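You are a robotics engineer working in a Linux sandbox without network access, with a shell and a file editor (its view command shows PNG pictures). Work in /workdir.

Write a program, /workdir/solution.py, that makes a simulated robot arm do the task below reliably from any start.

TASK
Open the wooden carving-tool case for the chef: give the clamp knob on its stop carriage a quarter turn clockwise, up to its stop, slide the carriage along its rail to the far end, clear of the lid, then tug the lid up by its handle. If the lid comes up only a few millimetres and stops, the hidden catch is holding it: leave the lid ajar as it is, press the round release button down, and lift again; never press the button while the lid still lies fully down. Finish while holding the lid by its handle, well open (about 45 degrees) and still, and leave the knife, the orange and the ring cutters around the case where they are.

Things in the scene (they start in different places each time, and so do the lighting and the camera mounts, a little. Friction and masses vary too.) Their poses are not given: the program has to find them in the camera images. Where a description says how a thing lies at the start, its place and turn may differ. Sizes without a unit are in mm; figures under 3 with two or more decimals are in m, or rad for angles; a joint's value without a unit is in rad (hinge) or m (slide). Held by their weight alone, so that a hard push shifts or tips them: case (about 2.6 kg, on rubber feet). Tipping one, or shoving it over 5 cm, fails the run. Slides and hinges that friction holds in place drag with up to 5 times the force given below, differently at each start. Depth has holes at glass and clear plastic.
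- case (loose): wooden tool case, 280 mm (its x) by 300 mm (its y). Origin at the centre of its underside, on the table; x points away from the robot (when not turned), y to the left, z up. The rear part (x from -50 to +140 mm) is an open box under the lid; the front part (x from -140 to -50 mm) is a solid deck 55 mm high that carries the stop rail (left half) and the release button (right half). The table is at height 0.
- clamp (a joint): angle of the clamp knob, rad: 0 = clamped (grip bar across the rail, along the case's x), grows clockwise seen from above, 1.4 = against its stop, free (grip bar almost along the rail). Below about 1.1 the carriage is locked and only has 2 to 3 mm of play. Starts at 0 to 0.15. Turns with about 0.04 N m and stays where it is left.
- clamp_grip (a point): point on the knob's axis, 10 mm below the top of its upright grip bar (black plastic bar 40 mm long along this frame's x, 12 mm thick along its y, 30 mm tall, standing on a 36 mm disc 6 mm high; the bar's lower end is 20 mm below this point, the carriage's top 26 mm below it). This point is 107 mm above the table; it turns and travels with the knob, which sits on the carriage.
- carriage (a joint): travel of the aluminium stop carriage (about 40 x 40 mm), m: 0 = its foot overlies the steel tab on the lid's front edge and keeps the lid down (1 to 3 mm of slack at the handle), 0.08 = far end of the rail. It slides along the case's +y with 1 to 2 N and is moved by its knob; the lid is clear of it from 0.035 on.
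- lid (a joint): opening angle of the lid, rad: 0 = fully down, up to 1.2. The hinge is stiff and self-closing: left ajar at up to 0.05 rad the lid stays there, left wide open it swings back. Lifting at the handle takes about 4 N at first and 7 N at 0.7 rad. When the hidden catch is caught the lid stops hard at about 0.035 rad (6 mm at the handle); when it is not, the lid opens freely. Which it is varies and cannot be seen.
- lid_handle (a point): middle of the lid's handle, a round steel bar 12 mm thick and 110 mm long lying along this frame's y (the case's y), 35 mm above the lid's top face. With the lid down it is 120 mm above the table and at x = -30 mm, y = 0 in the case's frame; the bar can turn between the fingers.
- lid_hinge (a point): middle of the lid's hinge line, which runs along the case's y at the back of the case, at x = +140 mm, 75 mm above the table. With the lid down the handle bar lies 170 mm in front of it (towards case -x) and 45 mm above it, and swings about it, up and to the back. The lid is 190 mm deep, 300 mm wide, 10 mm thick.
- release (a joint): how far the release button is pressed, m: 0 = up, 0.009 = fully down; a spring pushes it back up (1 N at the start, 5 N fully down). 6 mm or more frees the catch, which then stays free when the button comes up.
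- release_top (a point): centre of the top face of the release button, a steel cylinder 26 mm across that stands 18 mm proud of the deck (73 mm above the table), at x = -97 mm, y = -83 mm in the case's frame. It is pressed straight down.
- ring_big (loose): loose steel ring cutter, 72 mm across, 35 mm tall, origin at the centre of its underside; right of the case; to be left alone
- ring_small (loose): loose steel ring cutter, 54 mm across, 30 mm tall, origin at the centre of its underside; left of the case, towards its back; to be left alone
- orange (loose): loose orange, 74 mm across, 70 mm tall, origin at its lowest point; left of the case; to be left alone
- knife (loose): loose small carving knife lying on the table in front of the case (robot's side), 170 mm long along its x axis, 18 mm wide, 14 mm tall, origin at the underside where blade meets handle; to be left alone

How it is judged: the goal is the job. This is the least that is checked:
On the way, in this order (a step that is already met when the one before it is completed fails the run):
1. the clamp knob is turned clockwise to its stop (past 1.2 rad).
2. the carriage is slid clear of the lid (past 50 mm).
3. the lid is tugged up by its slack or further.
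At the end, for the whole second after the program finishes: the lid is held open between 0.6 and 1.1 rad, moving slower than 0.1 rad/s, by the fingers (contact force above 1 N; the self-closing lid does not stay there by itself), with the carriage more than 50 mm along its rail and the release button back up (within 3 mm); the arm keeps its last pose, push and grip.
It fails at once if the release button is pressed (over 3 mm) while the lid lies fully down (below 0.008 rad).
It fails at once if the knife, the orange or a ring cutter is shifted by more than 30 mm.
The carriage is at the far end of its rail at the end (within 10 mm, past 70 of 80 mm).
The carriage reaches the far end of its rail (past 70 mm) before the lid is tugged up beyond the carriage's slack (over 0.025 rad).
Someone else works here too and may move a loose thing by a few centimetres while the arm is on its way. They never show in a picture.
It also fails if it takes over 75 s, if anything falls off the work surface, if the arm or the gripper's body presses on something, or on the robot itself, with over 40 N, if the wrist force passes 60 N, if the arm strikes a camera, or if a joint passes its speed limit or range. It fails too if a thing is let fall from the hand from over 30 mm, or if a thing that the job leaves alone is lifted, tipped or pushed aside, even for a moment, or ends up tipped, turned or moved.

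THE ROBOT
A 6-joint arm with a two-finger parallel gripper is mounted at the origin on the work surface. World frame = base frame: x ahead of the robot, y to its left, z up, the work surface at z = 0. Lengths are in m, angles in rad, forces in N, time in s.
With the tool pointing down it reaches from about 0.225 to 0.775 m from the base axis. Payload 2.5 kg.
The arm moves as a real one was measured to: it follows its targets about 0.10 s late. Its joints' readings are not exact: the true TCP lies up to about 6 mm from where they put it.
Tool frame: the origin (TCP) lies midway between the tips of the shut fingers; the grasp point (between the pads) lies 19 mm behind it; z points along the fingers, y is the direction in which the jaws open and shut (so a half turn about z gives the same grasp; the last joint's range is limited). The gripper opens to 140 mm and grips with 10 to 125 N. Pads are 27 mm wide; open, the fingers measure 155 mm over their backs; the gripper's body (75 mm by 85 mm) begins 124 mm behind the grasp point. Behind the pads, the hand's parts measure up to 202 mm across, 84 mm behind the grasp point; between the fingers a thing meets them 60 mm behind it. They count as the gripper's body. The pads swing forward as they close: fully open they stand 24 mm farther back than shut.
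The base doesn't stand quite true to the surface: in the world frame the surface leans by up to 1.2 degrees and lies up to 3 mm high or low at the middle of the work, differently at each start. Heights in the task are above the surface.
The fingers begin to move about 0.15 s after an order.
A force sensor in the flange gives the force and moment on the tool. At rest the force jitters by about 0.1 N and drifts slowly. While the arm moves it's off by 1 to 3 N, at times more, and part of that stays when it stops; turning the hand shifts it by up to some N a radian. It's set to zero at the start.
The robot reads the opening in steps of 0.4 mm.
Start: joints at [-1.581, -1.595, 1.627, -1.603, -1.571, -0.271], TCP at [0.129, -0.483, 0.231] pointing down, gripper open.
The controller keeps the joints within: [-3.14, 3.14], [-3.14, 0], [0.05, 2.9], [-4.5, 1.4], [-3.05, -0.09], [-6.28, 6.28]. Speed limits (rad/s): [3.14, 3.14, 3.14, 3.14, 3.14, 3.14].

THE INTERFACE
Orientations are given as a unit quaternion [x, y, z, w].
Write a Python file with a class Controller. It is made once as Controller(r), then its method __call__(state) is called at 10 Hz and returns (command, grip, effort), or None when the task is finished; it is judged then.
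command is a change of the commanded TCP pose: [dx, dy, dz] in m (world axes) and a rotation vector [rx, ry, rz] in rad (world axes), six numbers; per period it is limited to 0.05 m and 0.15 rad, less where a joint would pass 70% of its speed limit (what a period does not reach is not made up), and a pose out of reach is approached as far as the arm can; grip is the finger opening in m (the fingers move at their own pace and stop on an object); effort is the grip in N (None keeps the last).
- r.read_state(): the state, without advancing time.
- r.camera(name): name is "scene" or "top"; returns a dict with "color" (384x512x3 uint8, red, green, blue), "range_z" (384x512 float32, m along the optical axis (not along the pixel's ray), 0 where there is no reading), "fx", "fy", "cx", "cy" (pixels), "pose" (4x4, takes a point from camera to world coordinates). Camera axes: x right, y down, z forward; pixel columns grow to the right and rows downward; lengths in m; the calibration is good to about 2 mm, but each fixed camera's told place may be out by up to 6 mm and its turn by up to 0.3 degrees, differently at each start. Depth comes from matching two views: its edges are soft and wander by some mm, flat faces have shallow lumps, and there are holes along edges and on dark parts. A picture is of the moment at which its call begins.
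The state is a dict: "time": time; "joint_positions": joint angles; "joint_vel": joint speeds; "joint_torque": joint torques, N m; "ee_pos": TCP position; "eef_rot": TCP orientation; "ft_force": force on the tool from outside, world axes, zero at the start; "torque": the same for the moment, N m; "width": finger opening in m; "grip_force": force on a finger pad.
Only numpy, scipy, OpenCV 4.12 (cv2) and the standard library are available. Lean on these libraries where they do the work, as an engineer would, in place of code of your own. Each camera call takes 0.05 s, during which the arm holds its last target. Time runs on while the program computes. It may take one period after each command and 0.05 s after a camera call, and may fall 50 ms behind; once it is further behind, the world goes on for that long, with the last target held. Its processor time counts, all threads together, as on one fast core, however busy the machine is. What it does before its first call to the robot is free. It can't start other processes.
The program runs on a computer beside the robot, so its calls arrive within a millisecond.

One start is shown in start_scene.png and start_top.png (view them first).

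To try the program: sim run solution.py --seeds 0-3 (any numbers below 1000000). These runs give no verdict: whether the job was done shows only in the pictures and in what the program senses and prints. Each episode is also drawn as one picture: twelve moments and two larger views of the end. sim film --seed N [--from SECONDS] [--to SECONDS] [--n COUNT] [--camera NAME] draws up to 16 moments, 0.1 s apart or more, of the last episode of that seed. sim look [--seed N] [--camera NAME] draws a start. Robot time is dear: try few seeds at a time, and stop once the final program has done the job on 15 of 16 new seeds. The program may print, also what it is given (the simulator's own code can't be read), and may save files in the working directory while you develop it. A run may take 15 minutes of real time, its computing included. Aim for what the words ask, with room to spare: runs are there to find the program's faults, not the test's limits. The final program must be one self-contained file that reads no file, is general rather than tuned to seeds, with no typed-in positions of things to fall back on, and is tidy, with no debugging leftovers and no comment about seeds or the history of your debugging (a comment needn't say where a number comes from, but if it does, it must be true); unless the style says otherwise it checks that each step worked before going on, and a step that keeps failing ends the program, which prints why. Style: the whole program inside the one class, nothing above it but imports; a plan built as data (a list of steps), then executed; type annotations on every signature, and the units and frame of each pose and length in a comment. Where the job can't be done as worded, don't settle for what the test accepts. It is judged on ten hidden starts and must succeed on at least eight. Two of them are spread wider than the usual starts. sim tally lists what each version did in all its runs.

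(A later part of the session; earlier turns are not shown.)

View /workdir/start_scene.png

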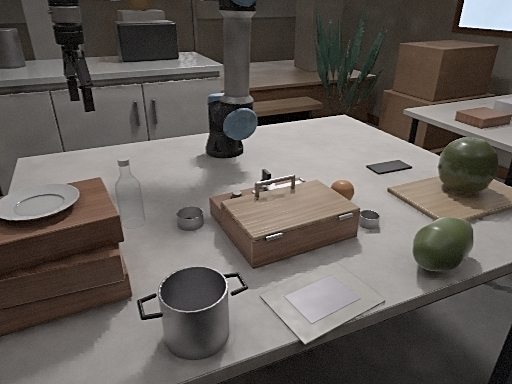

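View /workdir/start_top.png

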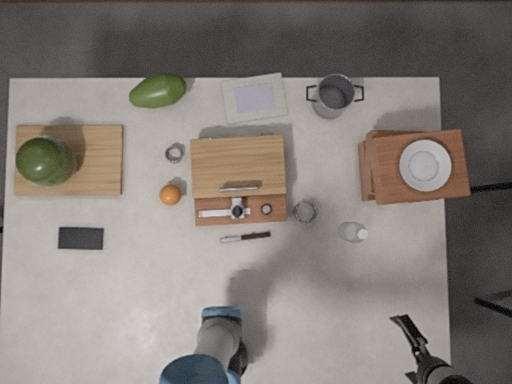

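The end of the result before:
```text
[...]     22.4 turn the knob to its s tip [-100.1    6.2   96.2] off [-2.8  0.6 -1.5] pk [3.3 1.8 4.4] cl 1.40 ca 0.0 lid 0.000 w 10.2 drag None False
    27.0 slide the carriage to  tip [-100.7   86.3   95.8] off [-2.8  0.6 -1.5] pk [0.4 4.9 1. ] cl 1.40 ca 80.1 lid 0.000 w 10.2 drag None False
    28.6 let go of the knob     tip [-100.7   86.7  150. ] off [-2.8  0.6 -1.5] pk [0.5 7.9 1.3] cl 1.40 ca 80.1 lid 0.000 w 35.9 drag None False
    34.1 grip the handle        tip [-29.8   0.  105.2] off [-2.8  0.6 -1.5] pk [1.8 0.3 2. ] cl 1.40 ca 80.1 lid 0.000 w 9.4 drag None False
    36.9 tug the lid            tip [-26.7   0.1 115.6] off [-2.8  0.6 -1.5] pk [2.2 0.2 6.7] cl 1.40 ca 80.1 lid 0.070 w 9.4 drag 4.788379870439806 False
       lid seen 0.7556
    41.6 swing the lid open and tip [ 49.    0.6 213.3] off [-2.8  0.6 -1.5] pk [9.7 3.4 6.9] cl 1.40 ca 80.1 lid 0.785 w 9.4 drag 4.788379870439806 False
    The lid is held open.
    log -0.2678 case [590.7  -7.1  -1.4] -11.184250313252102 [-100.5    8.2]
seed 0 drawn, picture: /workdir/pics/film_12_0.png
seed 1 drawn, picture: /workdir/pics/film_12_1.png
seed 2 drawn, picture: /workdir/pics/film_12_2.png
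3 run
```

View /workdir/pics/film_12_1.png

```bash
cd /workdir; awk '$1>13 && $1<19.2 || $1>26.3 && $1<28.2 || $1>31.5' logs/-0.1363.txt | cut -c1-150
```

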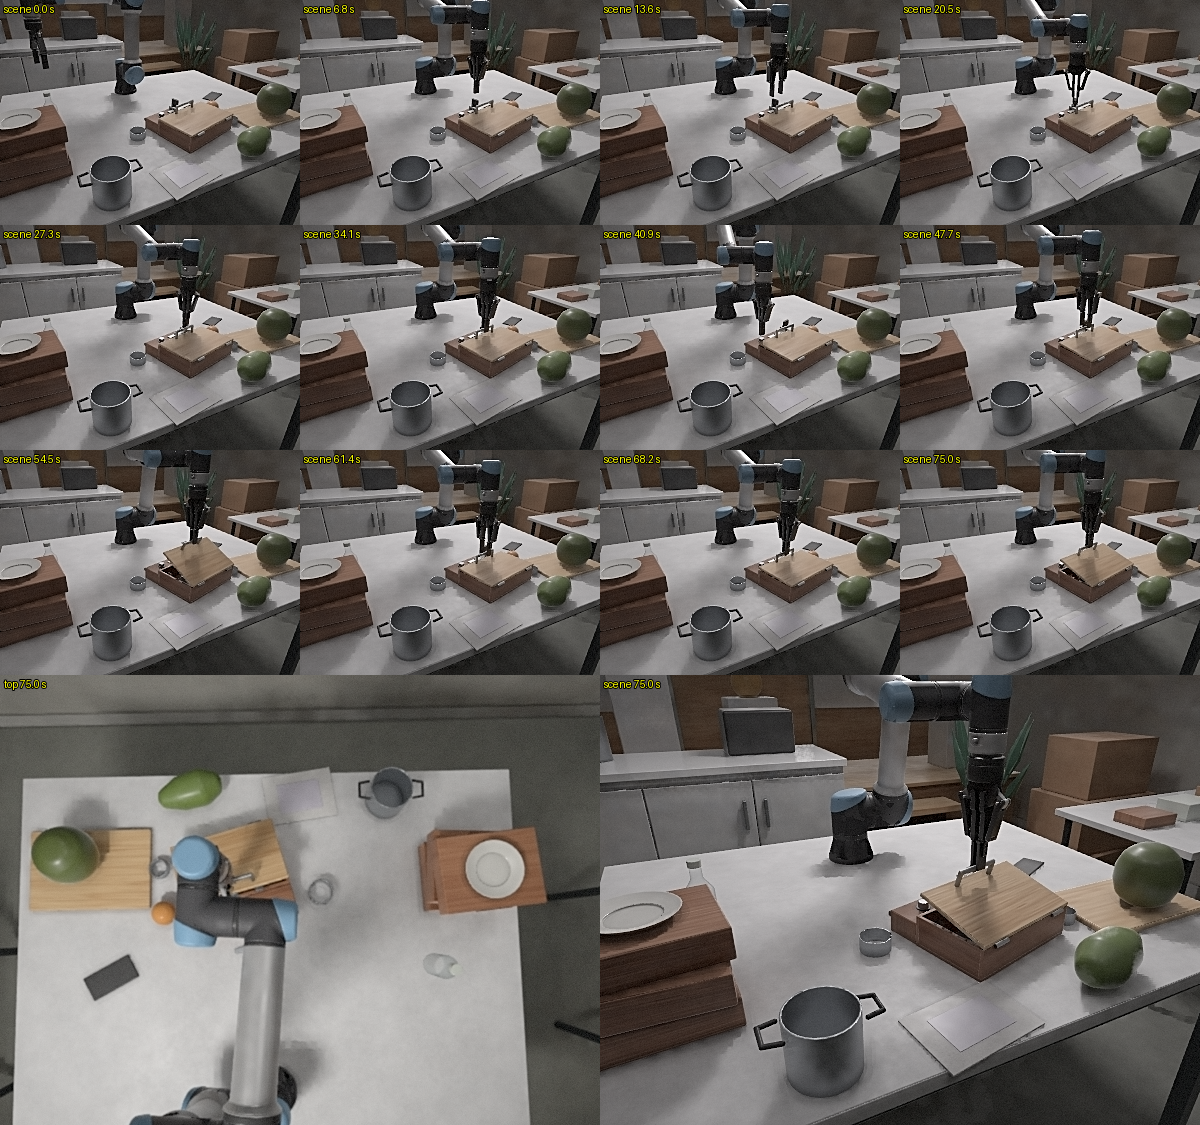

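```text
13.08 grip the kno tip [-100.7   10.3  135. ] F [-0.9 -0.1 -0.4] cmd [-100.7   10.3  135.7] Mz -0.01 h -0.476 w 52.2 g 0.0
13.18 grip the kno tip [-100.7   10.3  135.4] F [-0.9 -0.2 -0.6] cmd [-100.7   10.3  136. ] Mz 0.02 h -0.385 w 52.2 g 0.0
13.28 grip the kno tip [-100.7   10.3  135.7] F [-1.  -0.2 -1.3] cmd [-100.7   10.2  136.3] Mz 0.01 h -0.301 w 52.2 g 0.0
13.38 grip the kno tip [-100.7   10.3  136.1] F [-1.1 -0.3 -1.3] cmd [-100.7   10.2  136.5] Mz 0.01 h -0.225 w 52.2 g 0.0
13.48 grip the kno tip [-100.7   10.3  136.3] F [-1.1 -0.3 -0.9] cmd [-100.7   10.2  136.7] Mz 0.03 h -0.158 w 52.2 g 0.0
13.58 grip the kno tip [-100.7   10.2  136.6] F [-1.1 -0.3 -0.9] cmd [-100.7   10.2  136.9] Mz 0.03 h -0.103 w 52.2 g 0.0
13.68 grip the kno tip [-100.7   10.2  136.8] F [-1.1 -0.4 -0.8] cmd [-100.7   10.2  137. ] Mz 0.04 h -0.059 w 52.2 g 0.0
13.78 grip the kno tip [-100.7   10.2  136.9] F [-1.1 -0.5 -0.6] cmd [-100.7   10.2  137. ] Mz 0.04 h -0.027 w 52.2 g 0.0
13.88 grip the kno tip [-100.7   10.2  137. ] F [-1.2 -0.4 -0.9] cmd [-100.7   10.2  137. ] Mz 0.04 h -0.009 w 52.2 g 0.0
13.98 grip the kno tip [-100.7   10.2  137. ] F [-1.2 -0.5 -0.5] cmd [-100.7   10.2  137. ] Mz 0.03 h -0.002 w 52.2 g 0.0
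14.08 grip the kno tip [-100.6    9.9  137. ] F [-1.2 -0.4 -0.7] cmd [-100.6    9.9  137. ] Mz 0.04 h 0.001 w 52.2 g 0.0
14.28 grip the kno tip [-100.6   10.   137. ] F [-0.  0.  0.] cmd [-100.6   10.   136.7] Mz 0.00 h 0.001 w 52.2 g 0.0
14.38 grip the kno tip [-100.6   10.   136.9] F [ 0. -0. -0.] cmd [-100.6   10.   135.8] Mz -0.01 h 0.001 w 52.2 g 0.0
14.48 grip the kno tip [-100.6   10.   136.5] F [ 0.  -0.   0.3] cmd [-100.6   10.   134.3] Mz -0.01 h 0.001 w 52.2 g 0.0
14.58 grip the kno tip [-100.6   10.   135.5] F [-0. -0. -0.] cmd [-100.6   10.   132.2] Mz -0.01 h 0.001 w 52.2 g 0.0
14.68 grip the kno tip [-100.6   10.   134. ] F [ 0.  -0.   0.3] cmd [-100.6   10.   129.7] Mz -0.01 h 0.001 w 52.2 g 0.0
14.78 grip the kno tip [-100.6   10.   131.9] F [0. 0. 1.] cmd [-100.6   10.   126.8] Mz -0.01 h 0.001 w 52.2 g 0.0
14.88 grip the kno tip [-100.6   10.   129.3] F [ 0.1 -0.   0.5] cmd [-100.6   10.   123.5] Mz -0.00 h 0.001 w 52.2 g 0.0
14.98 grip the kno tip [-100.6   10.   126.3] F [-0.  -0.   0.6] cmd [-100.7   10.1  120.1] Mz -0.01 h 0.001 w 52.2 g 0.0
15.08 grip the kno tip [-100.6   10.   123.1] F [-0.  -0.   1.1] cmd [-100.7   10.1  116.5] Mz -0.01 h 0.001 w 52.2 g 0.0
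15.18 grip the kno tip [-100.6   10.1  119.7] F [0.1 0.  0.9] cmd [-100.7   10.1  112.9] Mz -0.02 h 0.001 w 52.2 g 0.0
15.28 grip the kno tip [-100.7   10.1  116.1] F [ 0.1 -0.   0.8] cmd [-100.7   10.1  109.5] Mz -0.02 h 0.001 w 52.2 g 0.0
15.38 grip the kno tip [-100.7   10.1  112.6] F [-0.  -0.1  0.7] cmd [-100.7   10.2  106.3] Mz -0.01 h 0.001 w 52.2 g 0.0
15.48 grip the kno tip [-100.7   10.1  109.2] F [-0.   0.   1.2] cmd [-100.7   10.2  103.3] Mz -0.01 h 0.001 w 52.2 g 0.0
15.58 grip the kno tip [-100.7   10.1  106. ] F [0.1 0.  0.7] cmd [-100.7   10.2  100.8] Mz -0.01 h 0.001 w 52.2 g 0.0
15.68 grip the kno tip [-100.7   10.2  103.1] F [0.  0.  0.6] cmd [-100.7   10.2   98.7] Mz -0.01 h 0.001 w 52.2 g 0.0
15.78 grip the kno tip [-100.7   10.2  100.6] F [ 0.1 -0.   0.6] cmd [-100.7   10.2   97.2] Mz 0.00 h 0.001 w 52.2 g 0.0
15.88 grip the kno tip [-100.7   10.2   98.7] F [0.  0.  0.7] cmd [-100.7   10.2   96.3] Mz -0.01 h 0.001 w 52.2 g 0.0
15.98 grip the kno tip [-100.7   10.2   97.2] F [0.  0.  0.7] cmd [-100.7   10.2   96. ] Mz -0.01 h 0.001 w 52.2 g 0.0
16.08 grip the kno tip [-100.8   10.2   96.4] F [0.  0.  0.7] cmd [-100.7   10.2   96. ] Mz 0.00 h 0.001 w 52.2 g 0.0
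16.18 grip the kno tip [-100.7   10.2   96.1] F [ 0.  -0.   0.8] cmd [-100.7   10.2   96. ] Mz -0.01 h 0.001 w 52.2 g 0.0
16.28 grip the kno tip [-100.7   10.2   96. ] F [-0.  0.  0.] cmd [-100.7   10.2   96. ] Mz 0.00 h 0.001 w 52.2 g 0.0
16.38 grip the kno tip [-100.7   10.2   96. ] F [0.1 0.  0.3] cmd [-100.7   10.2   96. ] Mz 0.00 h 0.001 w 52.2 g 0.0
16.48 grip the kno tip [-100.7   10.2   96. ] F [0.1 0.  0.2] cmd [-100.7   10.2   96. ] Mz 0.01 h 0.001 w 49.9 g 0.0
16.58 grip the kno tip [-100.7   10.2   96. ] F [0.1 0.  0.3] cmd [-100.7   10.2   96. ] Mz -0.01 h 0.001 w 48.0 g 0.0
16.68 grip the kno tip [-100.7   10.2   96. ] F [ 0. -0. -0.] cmd [-100.7   10.2   96. ] Mz 0.01 h 0.001 w 46.1 g 0.0
16.78 grip the kno tip [-100.7   10.2   96. ] F [0.  0.  0.2] cmd [-100.7   10.2   96. ] Mz 0.01 h 0.001 w 44.2 g 0.0
16.88 grip the kno tip [-100.7   10.2   96. ] F [0.1 0.  0.2] cmd [-100.7   10.2   96. ] Mz 0.00 h 0.001 w 42.0 g 0.0
16.98 grip the kno tip [-100.7   10.2   96. ] F [0.1 0.  0.4] cmd [-100.7   10.2   96. ] Mz 0.00 h 0.001 w 40.1 g 0.0
17.08 grip the kno tip [-100.7   10.2   96. ] F [0.1 0.  0.2] cmd [-100.7   10.2   96. ] Mz 0.00 h 0.001 w 38.2 g 0.0
17.18 grip the kno tip [-100.7   10.2   96. ] F [0.  0.  0.2] cmd [-100.7   10.2   96. ] Mz -0.00 h 0.001 w 35.9 g 0.0
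17.28 grip the kno tip [-100.7   10.2   96. ] F [ 0.  -0.   0.2] cmd [-100.7   10.2   96. ] Mz 0.01 h 0.001 w 34.0 g 0.0
17.38 grip the kno tip [-100.7   10.2   96. ] F [ 0.  -0.   0.2] cmd [-100.7   10.2   96. ] Mz 0.00 h 0.001 w 32.1 g 0.0
17.48 grip the kno tip [-100.7   10.2   96. ] F [ 0.  -0.  -0.1] cmd [-100.7   10.2   96. ] Mz 0.01 h 0.001 w 30.2 g 0.0
17.58 grip the kno tip [-100.7   10.2   96. ] F [ 0.  -0.   0.2] cmd [-100.7   10.2   96. ] Mz -0.01 h 0.001 w 28.0 g 0.0
17.68 grip the kno tip [-100.7   10.2   96. ] F [ 0.1 -0.   0.1] cmd [-100.7   10.2   96. ] Mz 0.00 h 0.001 w 26.1 g 0.0
17.78 grip the kno tip [-100.7   10.2   96. ] F [ 0.1 -0.   0.1] cmd [-100.7   10.2   96. ] Mz 0.00 h 0.001 w 24.2 g 0.0
17.88 grip the kno tip [-100.7   10.2   96. ] F [0.  0.  0.1] cmd [-100.7   10.2   96. ] Mz 0.02 h 0.001 w 21.9 g 0.0
17.98 grip the kno tip [-100.7   10.2   96. ] F [ 0.1 -0.   0. ] cmd [-100.7   10.2   96. ] Mz 0.00 h 0.001 w 20.0 g 0.0
18.08 grip the kno tip [-100.7   10.2   96. ] F [ 0.   0.  -0.1] cmd [-100.7   10.2   96. ] Mz 0.00 h 0.001 w 18.1 g 0.0
18.18 grip the kno tip [-100.7   10.2   96. ] F [0.1 0.2 0. ] cmd [-100.7   10.2   96. ] Mz -0.00 h 0.001 w 15.9 g 0.1
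18.28 grip the kno tip [-100.7   10.5   96.1] F [-0.2  1.9  0.5] cmd [-100.7   10.2   96. ] Mz -0.16 h 0.001 w 14.4 g 7.7
18.38 grip the kno tip [-100.8   10.6   96.1] F [-1.3  2.6  2. ] cmd [-100.7   10.4   96. ] Mz -0.18 h 0.001 w 12.5 g 14.0
18.48 grip the kno tip [-100.8   10.7   96.2] F [-2.4  2.6  3.9] cmd [-100.7   10.6   96. ] Mz -0.17 h 0.001 w 9.8 g 41.8
18.58 grip the kno tip [-100.8   10.7   96.2] F [-2.3  1.7  4. ] cmd [-100.7   10.7   96. ] Mz -0.17 h 0.001 w 9.8 g 41.8
18.68 grip the kno tip [-100.8   10.8   96.2] F [-2.3  0.9  4.1] cmd [-100.7   10.8   96. ] Mz -0.15 h 0.001 w 9.8 g 41.8
18.78 grip the kno tip [-100.8   10.8   96.2] F [-2.3  0.4  4.1] cmd [-100.7   10.8   96. ] Mz -0.16 h 0.001 w 9.8 g 41.8
18.88 turn the kno tip [-100.8   10.2   96.2] F [-2.3  0.1  4.2] cmd [-100.9   10.2   96.1] Mz -0.17 h 0.001 w 9.8 g 41.8
18.98 turn the kno tip [-100.8   10.2   96.2] F [-1.8 -0.2  2.8] cmd [-101.    10.2   96.2] Mz 0.16 h -0.012 w 9.8 g 41.5
19.08 turn the kno tip [-100.9   10.2   96.2] F [-0.3 -0.6  0.7] cmd [-101.    10.1   96.2] Mz 0.18 h -0.050 w 9.8 g 41.3
19.18 turn the kno tip [-100.9   10.1   96.3] F [ 0.5 -1.   0.3] cmd [-101.    10.1   96.2] Mz 0.17 h -0.094 w 9.8 g 41.3
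26.38 slide the ca tip [-100.5   82.3   96. ] F [-0.2 -3.9 -0.5] cmd [-100.4   83.9   96.1] Mz 0.06 h -1.384 w 9.8 g 41.3
26.48 slide the ca tip [-100.5   82.9   96. ] F [-0.2 -4.   0. ] cmd [-100.4   84.5   96.1] Mz 0.06 h -1.384 w 9.8 g 41.3
26.58 slide the ca tip [-100.5   83.5   96. ] F [-0.1 -4.  -0.1] cmd [-100.4   85.1   96.1] Mz 0.07 h -1.384 w 9.8 g 41.3
26.68 slide the ca tip [-100.5   84.1   96. ] F [-0.1 -4.  -0.2] cmd [-100.4   85.7   96.1] Mz 0.05 h -1.384 w 9.8 g 41.3
26.78 slide the ca tip [-100.5   84.7   96. ] F [ 0.  -3.9 -0.2] cmd [-100.4   86.3   96.1] Mz 0.05 h -1.384 w 9.8 g 41.3
26.88 slide the ca tip [-100.5   85.3   96. ] F [-0.  -4.  -0.1] cmd [-100.4   86.9   96.1] Mz 0.06 h -1.384 w 9.8 g 41.3
26.98 slide the ca tip [-100.5   85.9   96. ] F [ 0.  -3.9 -0.2] cmd [-100.4   87.5   96.1] Mz 0.05 h -1.384 w 9.8 g 41.3
27.08 slide the ca tip [-100.5   86.5   96. ] F [ 0.  -4.  -0.2] cmd [-100.4   88.1   96.1] Mz 0.06 h -1.384 w 9.8 g 41.3
27.18 slide the ca tip [-100.5   87.1   96. ] F [-0.  -3.9  0. ] cmd [-100.4   88.7   96.1] Mz 0.06 h -1.384 w 9.8 g 41.3
27.28 slide the ca tip [-100.5   87.7   96. ] F [-0.  -3.9 -0.3] cmd [-100.4   89.3   96.1] Mz 0.07 h -1.384 w 9.8 g 41.3
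27.38 slide the ca tip [-100.5   88.3   96. ] F [-0.1 -4.9  0. ] cmd [-100.4   89.9   96.1] Mz 0.05 h -1.384 w 9.8 g 41.3
27.48 let go of th tip [-100.5   88.5   95.9] F [-0.6 -8.2  1.6] cmd [-100.4   88.9   96.1] Mz 0.06 h -1.385 w 9.8 g 41.5
27.58 let go of th tip [-100.5   88.4   95.9] F [-0.7 -8.2  1.6] cmd [-100.4   88.9   96.1] Mz 0.07 h -1.385 w 9.8 g 41.5
27.68 let go of th tip [-100.5   88.8   96. ] F [ 1.1  0.6 -0.5] cmd [-100.4   88.9   96.1] Mz -0.04 h -1.384 w 20.0 g 0.0
27.78 let go of th tip [-100.4   88.9   96.1] F [ 1.1  0.4 -0.2] cmd [-100.4   88.9   96.1] Mz -0.05 h -1.384 w 35.9 g 0.0
27.88 let go of th tip [-100.4   88.9   96.1] F [ 1.1  0.4 -0.4] cmd [-100.4   88.9   96.1] Mz -0.04 h -1.384 w 35.9 g 0.0
27.98 let go of th tip [-100.4   88.9   96.1] F [ 1.   0.4 -0.3] cmd [-100.4   88.9   97.7] Mz -0.04 h -1.384 w 35.9 g 0.0
28.08 let go of th tip [-100.5   88.9   96.5] F [ 1.1  0.4 -0.4] cmd [-100.4   88.9  102.4] Mz -0.04 h -1.384 w 35.9 g 0.0
28.18 let go of th tip [-100.5   88.9   98.6] F [ 1.1  0.4 -1.2] cmd [-100.4   88.9  109.6] Mz -0.04 h -1.384 w 35.9 g 0.0
31.58 grip the han tip [-29.9   0.1 125.2] F [-0.   0.   0.3] cmd [-29.9   0.1 118.5] Mz -0.02 h -1.571 w 35.9 g 0.0
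31.68 grip the han tip [-29.9   0.1 121.6] F [ 0.1 -0.   0.4] cmd [-29.9   0.1 115.2] Mz -0.01 h -1.571 w 35.9 g 0.0
31.78 grip the han tip [-29.9   0.1 118.1] F [ 0.  -0.   0.3] cmd [-30.    0.1 112.3] Mz -0.01 h -1.571 w 35.9 g 0.0
31.88 grip the han tip [-29.9   0.1 114.9] F [ 0.  -0.   0.1] cmd [-30.    0.  109.7] Mz -0.01 h -1.571 w 35.9 g 0.0
31.98 grip the han tip [-30.    0.  112.1] F [0.  0.  0.3] cmd [-30.    0.  107.7] Mz -0.01 h -1.571 w 35.9 g 0.0
32.08 grip the han tip [-30.    0.  109.6] F [ 0.  -0.   0.4] cmd [-30.    0.  106.2] Mz -0.01 h -1.571 w 35.9 g 0.0
32.18 grip the han tip [-30.    0.  107.6] F [ 0.  -0.1  0.6] cmd [-30.    0.  105.3] Mz -0.01 h -1.571 w 35.9 g 0.0
32.28 grip the han tip [-30.    0.  106.2] F [ 0.  -0.1  0.3] cmd [-30.   0. 105.] Mz -0.01 h -1.571 w 35.9 g 0.0
32.38 grip the han tip [-30.    0.  105.3] F [ 0.  -0.   0.3] cmd [-30.   0. 105.] Mz 0.00 h -1.571 w 35.9 g 0.0
32.48 grip the han tip [-30.   -0.  105.1] F [-0.  -0.   0.4] cmd [-30.   0. 105.] Mz -0.01 h -1.571 w 35.9 g 0.0
32.58 grip the han tip [-30.  -0. 105.] F [-0.  0.  0.] cmd [-30.   0. 105.] Mz 0.00 h -1.571 w 35.9 g 0.0
32.68 grip the han tip [-30.   0. 105.] F [0.  0.  0.1] cmd [-30.   0. 105.] Mz -0.00 h -1.571 w 35.9 g 0.0
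32.78 grip the han tip [-30.   0. 105.] F [0.  0.  0.1] cmd [-30.   0. 105.] Mz -0.01 h -1.571 w 34.0 g 0.0
32.88 grip the han tip [-30.   0. 105.] F [-0.   0.1  0.1] cmd [-30.   0. 105.] Mz 0.01 h -1.571 w 32.1 g 0.0
32.98 grip the han tip [-30.   0. 105.] F [0.  0.  0.1] cmd [-30.   0. 105.] Mz -0.01 h -1.571 w 30.2 g 0.0
33.08 grip the han tip [-30.  -0. 105.] F [-0.   0.   0.1] cmd [-30.   0. 105.] Mz 0.00 h -1.571 w 28.0 g 0.0
33.18 grip the han tip [-30.   0. 105.] F [-0.   0.   0.2] cmd [-30.   0. 105.] Mz 0.01 h -1.571 w 26.1 g 0.0
33.28 grip the han tip [-30.  -0. 105.] F [0.  0.  0.1] cmd [-30.   0. 105.] Mz 0.00 h -1.571 w 24.2 g 0.0
33.38 grip the han tip [-30.   0. 105.] F [-0.   0.  -0.1] cmd [-30.   0. 105.] Mz 0.01 h -1.571 w 21.9 g 0.0
33.48 grip the han tip [-30.   0. 105.] F [-0.  0.  0.] cmd [-30.   0. 105.] Mz 0.01 h -1.571 w 20.0 g 0.0
33.58 grip the han tip [-30.  -0. 105.] F [-0.   0.   0.3] cmd [-30.   0. 105.] Mz 0.00 h -1.571 w 18.1 g 0.0
33.68 grip the han tip [-30.  -0. 105.] F [-0.  0. -0.] cmd [-30.   0. 105.] Mz 0.01 h -1.571 w 15.9 g 0.0
33.78 grip the han tip [-30.  -0. 105.] F [-0.   0.  -0.2] cmd [-30.   0. 105.] Mz 0.02 h -1.571 w 14.0 g 0.0
33.88 grip the han tip [-30.2   0.  105. ] F [-2.2 -0.1  1.6] cmd [-30.   0. 105.] Mz 0.04 h -1.571 w 12.1 g 1.7
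33.98 grip the han tip [-30.2   0.  105. ] F [-2.4 -0.2  2. ] cmd [-30.   0. 105.] Mz 0.16 h -1.571 w 11.3 g 10.5
34.08 grip the han tip [-30.2   0.  105.1] F [-3.3 -0.5  3.8] cmd [-30.2   0.  105. ] Mz 0.35 h -1.570 w 9.4 g 38.9
34.18 grip the han tip [-30.2   0.  105.1] F [-2.5 -0.4  3.2] cmd [-30.4   0.  105. ] Mz 0.34 h -1.570 w 9.4 g 38.9
34.28 grip the han tip [-30.3   0.  105.1] F [-0.9 -0.3  2.2] cmd [-30.5   0.  105. ] Mz 0.33 h -1.570 w 9.4 g 38.9
34.38 grip the han tip [-30.3   0.  105.1] F [ 0.2 -0.1  1.4] cmd [-30.5   0.  105. ] Mz 0.36 h -1.570 w 9.4 g 38.9
34.48 grip the han tip [-30.3   0.  105.1] F [ 0.5 -0.1  1.1] cmd [-30.4   0.  105. ] Mz 0.34 h -1.570 w 9.4 g 38.9
34.58 tug the lid tip [-30.3   0.  105.1] F [ 0.4 -0.1  1.1] cmd [-30.3   0.  105.4] Mz 0.35 h -1.570 w 9.4 g 38.9
34.68 tug the lid tip [-30.3   0.  105.2] F [ 0.7 -0.  -0.6] cmd [-30.1   0.  105.8] Mz 0.34 h -1.571 w 9.4 g 38.9
34.78 tug the lid tip [-30.3  -0.  105.3] F [ 1.4  0.1 -4.5] cmd [-29.8   0.  106.2] Mz 0.35 h -1.571 w 9.4 g 38.8
34.88 tug the lid tip [-30.3  -0.  105.5] F [ 0.7  0.  -4.5] cmd [-29.6   0.  106.6] Mz 0.35 h -1.571 w 9.4 g 38.8
34.98 tug the lid tip [-30.1  -0.  105.9] F [-0.3 -0.2 -4.6] cmd [-29.4   0.  107. ] Mz 0.34 h -1.571 w 9.4 g 38.9
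35.08 tug the lid tip [-30.   -0.  106.2] F [-1.1 -0.3 -4.6] cmd [-29.3   0.  107.4] Mz 0.35 h -1.570 w 9.4 g 38.9
35.18 tug the lid tip [-29.9  -0.  106.6] F [-1.4 -0.3 -4.6] cmd [-29.2   0.  107.9] Mz 0.34 h -1.570 w 9.4 g 38.9
35.28 tug the lid tip [-29.8  -0.  107. ] F [-1.5 -0.3 -4.8] cmd [-29.1   0.  108.3] Mz 0.33 h -1.571 w 9.4 g 38.9
35.38 tug the lid tip [-29.7  -0.  107.4] F [-1.5 -0.2 -4.8] cmd [-29.    0.  108.7] Mz 0.34 h -1.570 w 9.4 g 38.9
35.48 tug the lid tip [-29.6  -0.  107.8] F [-1.5 -0.2 -5.2] cmd [-28.8   0.  109.1] Mz 0.35 h -1.570 w 9.4 g 38.9
35.58 tug the lid tip [-29.4  -0.  108.2] F [-1.4 -0.2 -5.1] cmd [-28.7   0.  109.5] Mz 0.35 h -1.571 w 9.4 g 38.9
35.68 tug the lid tip [-29.3  -0.  108.6] F [-1.5 -0.2 -5.6] cmd [-28.6   0.  110. ] Mz 0.35 h -1.571 w 9.4 g 38.9
35.78 tug the lid tip [-29.2  -0.  109. ] F [-1.6 -0.2 -5.4] cmd [-28.4   0.  110.4] Mz 0.34 h -1.570 w 9.4 g 38.8
35.88 tug the lid tip [-29.1  -0.  109.5] F [-1.7 -0.2 -5.4] cmd [-28.3   0.  110.8] Mz 0.33 h -1.571 w 9.4 g 38.8
35.98 tug the lid tip [-29.   -0.  109.9] F [-1.7 -0.1 -5.3] cmd [-28.2   0.  111.2] Mz 0.35 h -1.570 w 9.4 g 38.8
36.08 tug the lid tip [-28.9  -0.  110.3] F [-1.7 -0.1 -5.2] cmd [-28.1   0.  111.7] Mz 0.36 h -1.570 w 9.4 g 38.8
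36.18 tug the lid tip [-28.8  -0.  110.7] F [-1.7 -0.1 -5.7] cmd [-27.9   0.  112.1] Mz 0.34 h -1.570 w 9.4 g 38.8
36.28 tug the lid tip [-28.6  -0.  111.1] F [-1.7 -0.  -6. ] cmd [-27.8   0.  112.5] Mz 0.35 h -1.571 w 9.4 g 38.8
36.38 tug the lid tip [-28.5  -0.  111.5] F [-1.8 -0.1 -6.3] cmd [-27.7   0.  112.9] Mz 0.35 h -1.570 w 9.4 g 38.8
36.48 tug the lid tip [-28.4  -0.  111.9] F [-1.9 -0.  -6.3] cmd [-27.5   0.  113.3] Mz 0.35 h -1.570 w 9.4 g 38.8
36.58 tug the lid tip [-28.3  -0.  112.3] F [-2. -0. -6.] cmd [-27.4   0.  113.7] Mz 0.34 h -1.570 w 9.4 g 38.8
36.68 tug the lid tip [-28.2  -0.  112.7] F [-2.1  0.  -6.5] cmd [-27.2   0.  114.2] Mz 0.35 h -1.571 w 9.4 g 38.8
36.78 tug the lid tip [-28.   -0.  113.1] F [-2.1  0.1 -6.4] cmd [-27.1   0.  114.6] Mz 0.33 h -1.570 w 9.4 g 38.8
36.88 tug the lid tip [-27.9  -0.  113.5] F [-2.1  0.1 -6.4] cmd [-27.   0. 115.] Mz 0.35 h -1.570 w 9.4 g 38.8
36.98 tug the lid tip [-27.8  -0.  113.9] F [-2.2  0.1 -6.4] cmd [-26.8   0.  115.4] Mz 0.34 h -1.571 w 9.4 g 38.8
37.08 tug the lid tip [-27.6  -0.  114.3] F [-2.2  0.1 -6.7] cmd [-26.7   0.  115.8] Mz 0.34 h -1.570 w 9.4 g 38.8
37.18 tug the lid tip [-27.5  -0.  114.7] F [-2.2  0.1 -6.7] cmd [-26.5   0.  116.2] Mz 0.35 h -1.570 w 9.4 g 38.8
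37.28 tug the lid tip [-27.4  -0.  115.2] F [-2.3  0.1 -6.9] cmd [-26.4   0.  116.7] Mz 0.35 h -1.570 w 9.4 g 38.8
37.38 swing the li tip [-27.3  -0.  115.5] F [-2.3  0.1 -6.8] cmd [-26.3   0.  116.9] Mz 0.35 h -1.570 w 9.4 g 38.8
37.48 swing the li tip [-27.1  -0.  115.9] F [-2.5  0.1 -6.9] cmd [-26.1   0.  117.4] Mz 0.35 h -1.570 w 9.4 g 38.7
37.58 swing the li tip [-27.   -0.  116.2] F [-2.4  0.2 -7.1] cmd [-25.8   0.  118.4] Mz 0.35 h -1.571 w 9.4 g 38.7
37.68 swing the li tip [-26.8   0.  116.9] F [-2.5  0.1 -6.5] cmd [-25.3   0.  119.7] Mz 0.34 h -1.570 w 9.4 g 38.8
37.78 swing the li tip [-26.5  -0.  117.8] F [-2.6  0.1 -6.7] cmd [-24.7   0.  121.4] Mz 0.34 h -1.570 w 9.4 g 38.8
37.88 swing the li tip [-26.    0.  119.2] F [-2.7  0.2 -6.9] cmd [-23.9   0.  123.4] Mz 0.35 h -1.570 w 9.4 g 38.7
37.98 swing the li tip [-25.4   0.  120.9] F [-3.   0.2 -7.1] cmd [-23.    0.  125.8] Mz 0.34 h -1.570 w 9.4 g 38.8
38.08 swing the li tip [-24.6   0.  123. ] F [-3.3  0.2 -6.4] cmd [-21.9   0.  128.5] Mz 0.34 h -1.570 w 9.4 g 38.8
38.18 swing the li tip [-23.7   0.  125.3] F [-3.5  0.2 -6.1] cmd [-20.7   0.  131.4] Mz 0.35 h -1.570 w 9.4 g 38.9
38.28 swing the li tip [-22.6   0.  128. ] F [-3.7  0.3 -7.1] cmd [-19.3   0.  134.6] Mz 0.34 h -1.570 w 9.4 g 38.9
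38.38 swing the li tip [-21.4   0.1 131. ] F [-4.   0.3 -6. ] cmd [-17.7   0.  138.1] Mz 0.33 h -1.570 w 9.4 g 38.8
38.48 swing the li tip [-20.    0.1 134.2] F [-4.3  0.4 -6.6] cmd [-15.9   0.  141.7] Mz 0.35 h -1.570 w 9.4 g 38.8
38.58 swing the li tip [-18.4   0.1 137.6] F [-4.5  0.5 -6.6] cmd [-13.9   0.  145.5] Mz 0.34 h -1.570 w 9.4 g 38.9
38.68 swing the li tip [-16.6   0.1 141.3] F [-5.1  0.4 -6.2] cmd [-11.7   0.  149.4] Mz 0.37 h -1.570 w 9.4 g 38.9
38.78 swing the li tip [-14.7   0.1 145.1] F [-5.1  0.5 -6.4] cmd [ -9.3   0.  153.4] Mz 0.34 h -1.570 w 9.4 g 38.9
38.88 swing the li tip [-12.5   0.1 149. ] F [-6.1  0.5 -5.8] cmd [ -6.8   0.  157.5] Mz 0.34 h -1.570 w 9.4 g 38.9
38.98 swing the li tip [-10.1   0.1 153. ] F [-6.7  0.6 -5.5] cmd [ -4.1   0.  161.6] Mz 0.34 h -1.570 w 9.4 g 38.9
39.08 swing the li tip [ -7.6   0.1 157.1] F [-7.   0.6 -5.1] cmd [ -1.3   0.  165.8] Mz 0.33 h -1.570 w 9.4 g 38.9
39.18 swing the li tip [ -5.    0.2 161.2] F [-6.7  0.6 -5.6] cmd [  1.7   0.  169.8] Mz 0.34 h -1.570 w 9.4 g 38.9
39.28 swing the li tip [ -2.1   0.2 165.3] F [-7.6  0.7 -5. ] cmd [  4.8   0.  173.8] Mz 0.33 h -1.570 w 9.4 g 38.9
39.38 swing the li tip [  0.8   0.2 169.4] F [-8.2  0.7 -4.6] cmd [  8.    0.  177.7] Mz 0.33 h -1.570 w 9.4 g 38.9
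39.48 swing the li tip [  3.9   0.2 173.4] F [-8.6  0.7 -4.4] cmd [ 11.3   0.  181.5] Mz 0.35 h -1.570 w 9.4 g 38.9
39.58 swing the li tip [  7.1   0.2 177.3] F [-8.8  0.8 -4.1] cmd [ 14.6   0.  185.2] Mz 0.33 h -1.570 w 9.4 g 38.9
39.68 swing the li tip [ 10.3   0.2 181.1] F [-9.1  0.8 -3.4] cmd [ 17.9   0.  188.7] Mz 0.33 h -1.570 w 9.4 g 38.9
39.78 swing the li tip [ 13.6   0.2 184.7] F [-9.3  0.8 -3.8] cmd [ 21.2   0.  191.9] Mz 0.34 h -1.570 w 9.4 g 38.9
39.88 swing the li tip [ 17.    0.2 188.2] F [-9.5  0.9 -3.3] cmd [ 24.5   0.  195. ] Mz 0.33 h -1.570 w 9.4 g 38.9
39.98 swing the li tip [ 20.2   0.3 191.5] F [-9.7  0.9 -3.3] cmd [ 27.7   0.  197.9] Mz 0.35 h -1.570 w 9.4 g 38.9
40.08 swing the li tip [ 23.5   0.3 194.6] F [-10.    0.9  -2.8] cmd [ 30.7   0.  200.5] Mz 0.33 h -1.570 w 9.4 g 38.9
40.18 swing the li tip [ 26.7   0.3 197.4] F [-10.4   0.9  -2. ] cmd [ 33.6   0.  203. ] Mz 0.33 h -1.570 w 9.4 g 38.9
40.28 swing the li tip [ 29.7   0.3 200.1] F [-10.1   1.   -2.3] cmd [ 36.4   0.  205.2] Mz 0.32 h -1.570 w 9.4 g 38.9
40.38 swing the li tip [ 32.6   0.3 202.5] F [-10.    1.   -2.2] cmd [ 38.9   0.  207.2] Mz 0.33 h -1.570 w 9.4 g 38.9
40.48 swing the li tip [ 35.3   0.3 204.7] F [-10.    1.1  -2.5] cmd [ 41.2   0.  208.9] Mz 0.33 h -1.570 w 9.4 g 38.8
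40.58 swing the li tip [ 37.8   0.3 206.6] F [-10.1   1.1  -2.2] cmd [ 43.3   0.  210.4] Mz 0.33 h -1.570 w 9.4 g 38.9
40.68 swing the li tip [ 40.1   0.3 208.3] F [-9.8  1.1 -2.1] cmd [ 45.    0.  211.7] Mz 0.34 h -1.570 w 9.4 g 38.9
40.78 swing the li tip [ 42.2   0.3 209.8] F [-9.6  1.2 -2.9] cmd [ 46.5   0.  212.7] Mz 0.33 h -1.570 w 9.4 g 38.9
40.88 swing the li tip [ 43.9   0.3 211. ] F [-9.5  1.2 -2.3] cmd [ 47.7   0.  213.5] Mz 0.33 h -1.570 w 9.4 g 38.9
40.98 swing the li tip [ 45.3   0.3 212. ] F [-10.    1.2  -2.3] cmd [ 48.5   0.  214.1] Mz 0.34 h -1.570 w 9.4 g 38.9
41.08 swing the li tip [ 46.5   0.3 212.8] F [-9.1  1.3 -3.4] cmd [ 49.    0.  214.5] Mz 0.32 h -1.570 w 9.4 g 38.8
41.18 swing the li tip [ 47.2   0.3 213.3] F [-8.8  1.5 -3.6] cmd [ 49.1   0.  214.6] Mz 0.34 h -1.570 w 9.4 g 38.9
41.28 swing the li tip [ 47.7   0.3 213.7] F [-8.4  1.4 -4.3] cmd [ 49.1   0.  214.6] Mz 0.33 h -1.570 w 9.4 g 38.8
41.38 swing the li tip [ 47.9   0.3 213.8] F [-8.3  1.4 -4.6] cmd [ 49.1   0.  214.6] Mz 0.33 h -1.570 w 9.4 g 38.8
41.48 swing the li tip [ 47.9   0.3 213.8] F [-8.3  1.4 -4.6] cmd [ 49.1   0.  214.6] Mz 0.33 h -1.570 w 9.4 g 38.8
41.58 swing the li tip [ 47.9   0.3 213.8] F [-8.3  1.4 -4.7] cmd [ 49.1   0.  214.6] Mz 0.34 h -1.570 w 9.4 g 38.8
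41.68 swing the li tip [ 47.9   0.3 213.8] F [-8.3  1.5 -4.6] cmd [ 49.1   0.  214.6] Mz 0.34 h -1.570 w 9.4 g 38.8
41.78 swing the li tip [ 47.9   0.3 213.8] F [-8.3  1.4 -4.6] cmd [ 49.1   0.  214.6] Mz 0.35 h -1.570 w 9.4 g 38.8
41.88 swing the li tip [ 47.9   0.3 213.8] F [-8.2  1.4 -4.7] cmd [ 49.1   0.  214.6] Mz 0.33 h -1.570 w 9.4 g 38.8
41.98 swing the li tip [ 47.9   0.3 213.8] F [-8.2  1.4 -4.7] cmd [ 49.1   0.  214.6] Mz 0.34 h -1.570 w 9.4 g 38.8
42.08 swing the li tip [ 47.9   0.3 213.8] F [-8.2  1.5 -4.7] cmd [ 49.1   0.  214.6] Mz 0.34 h -1.570 w 9.4 g 38.8
```

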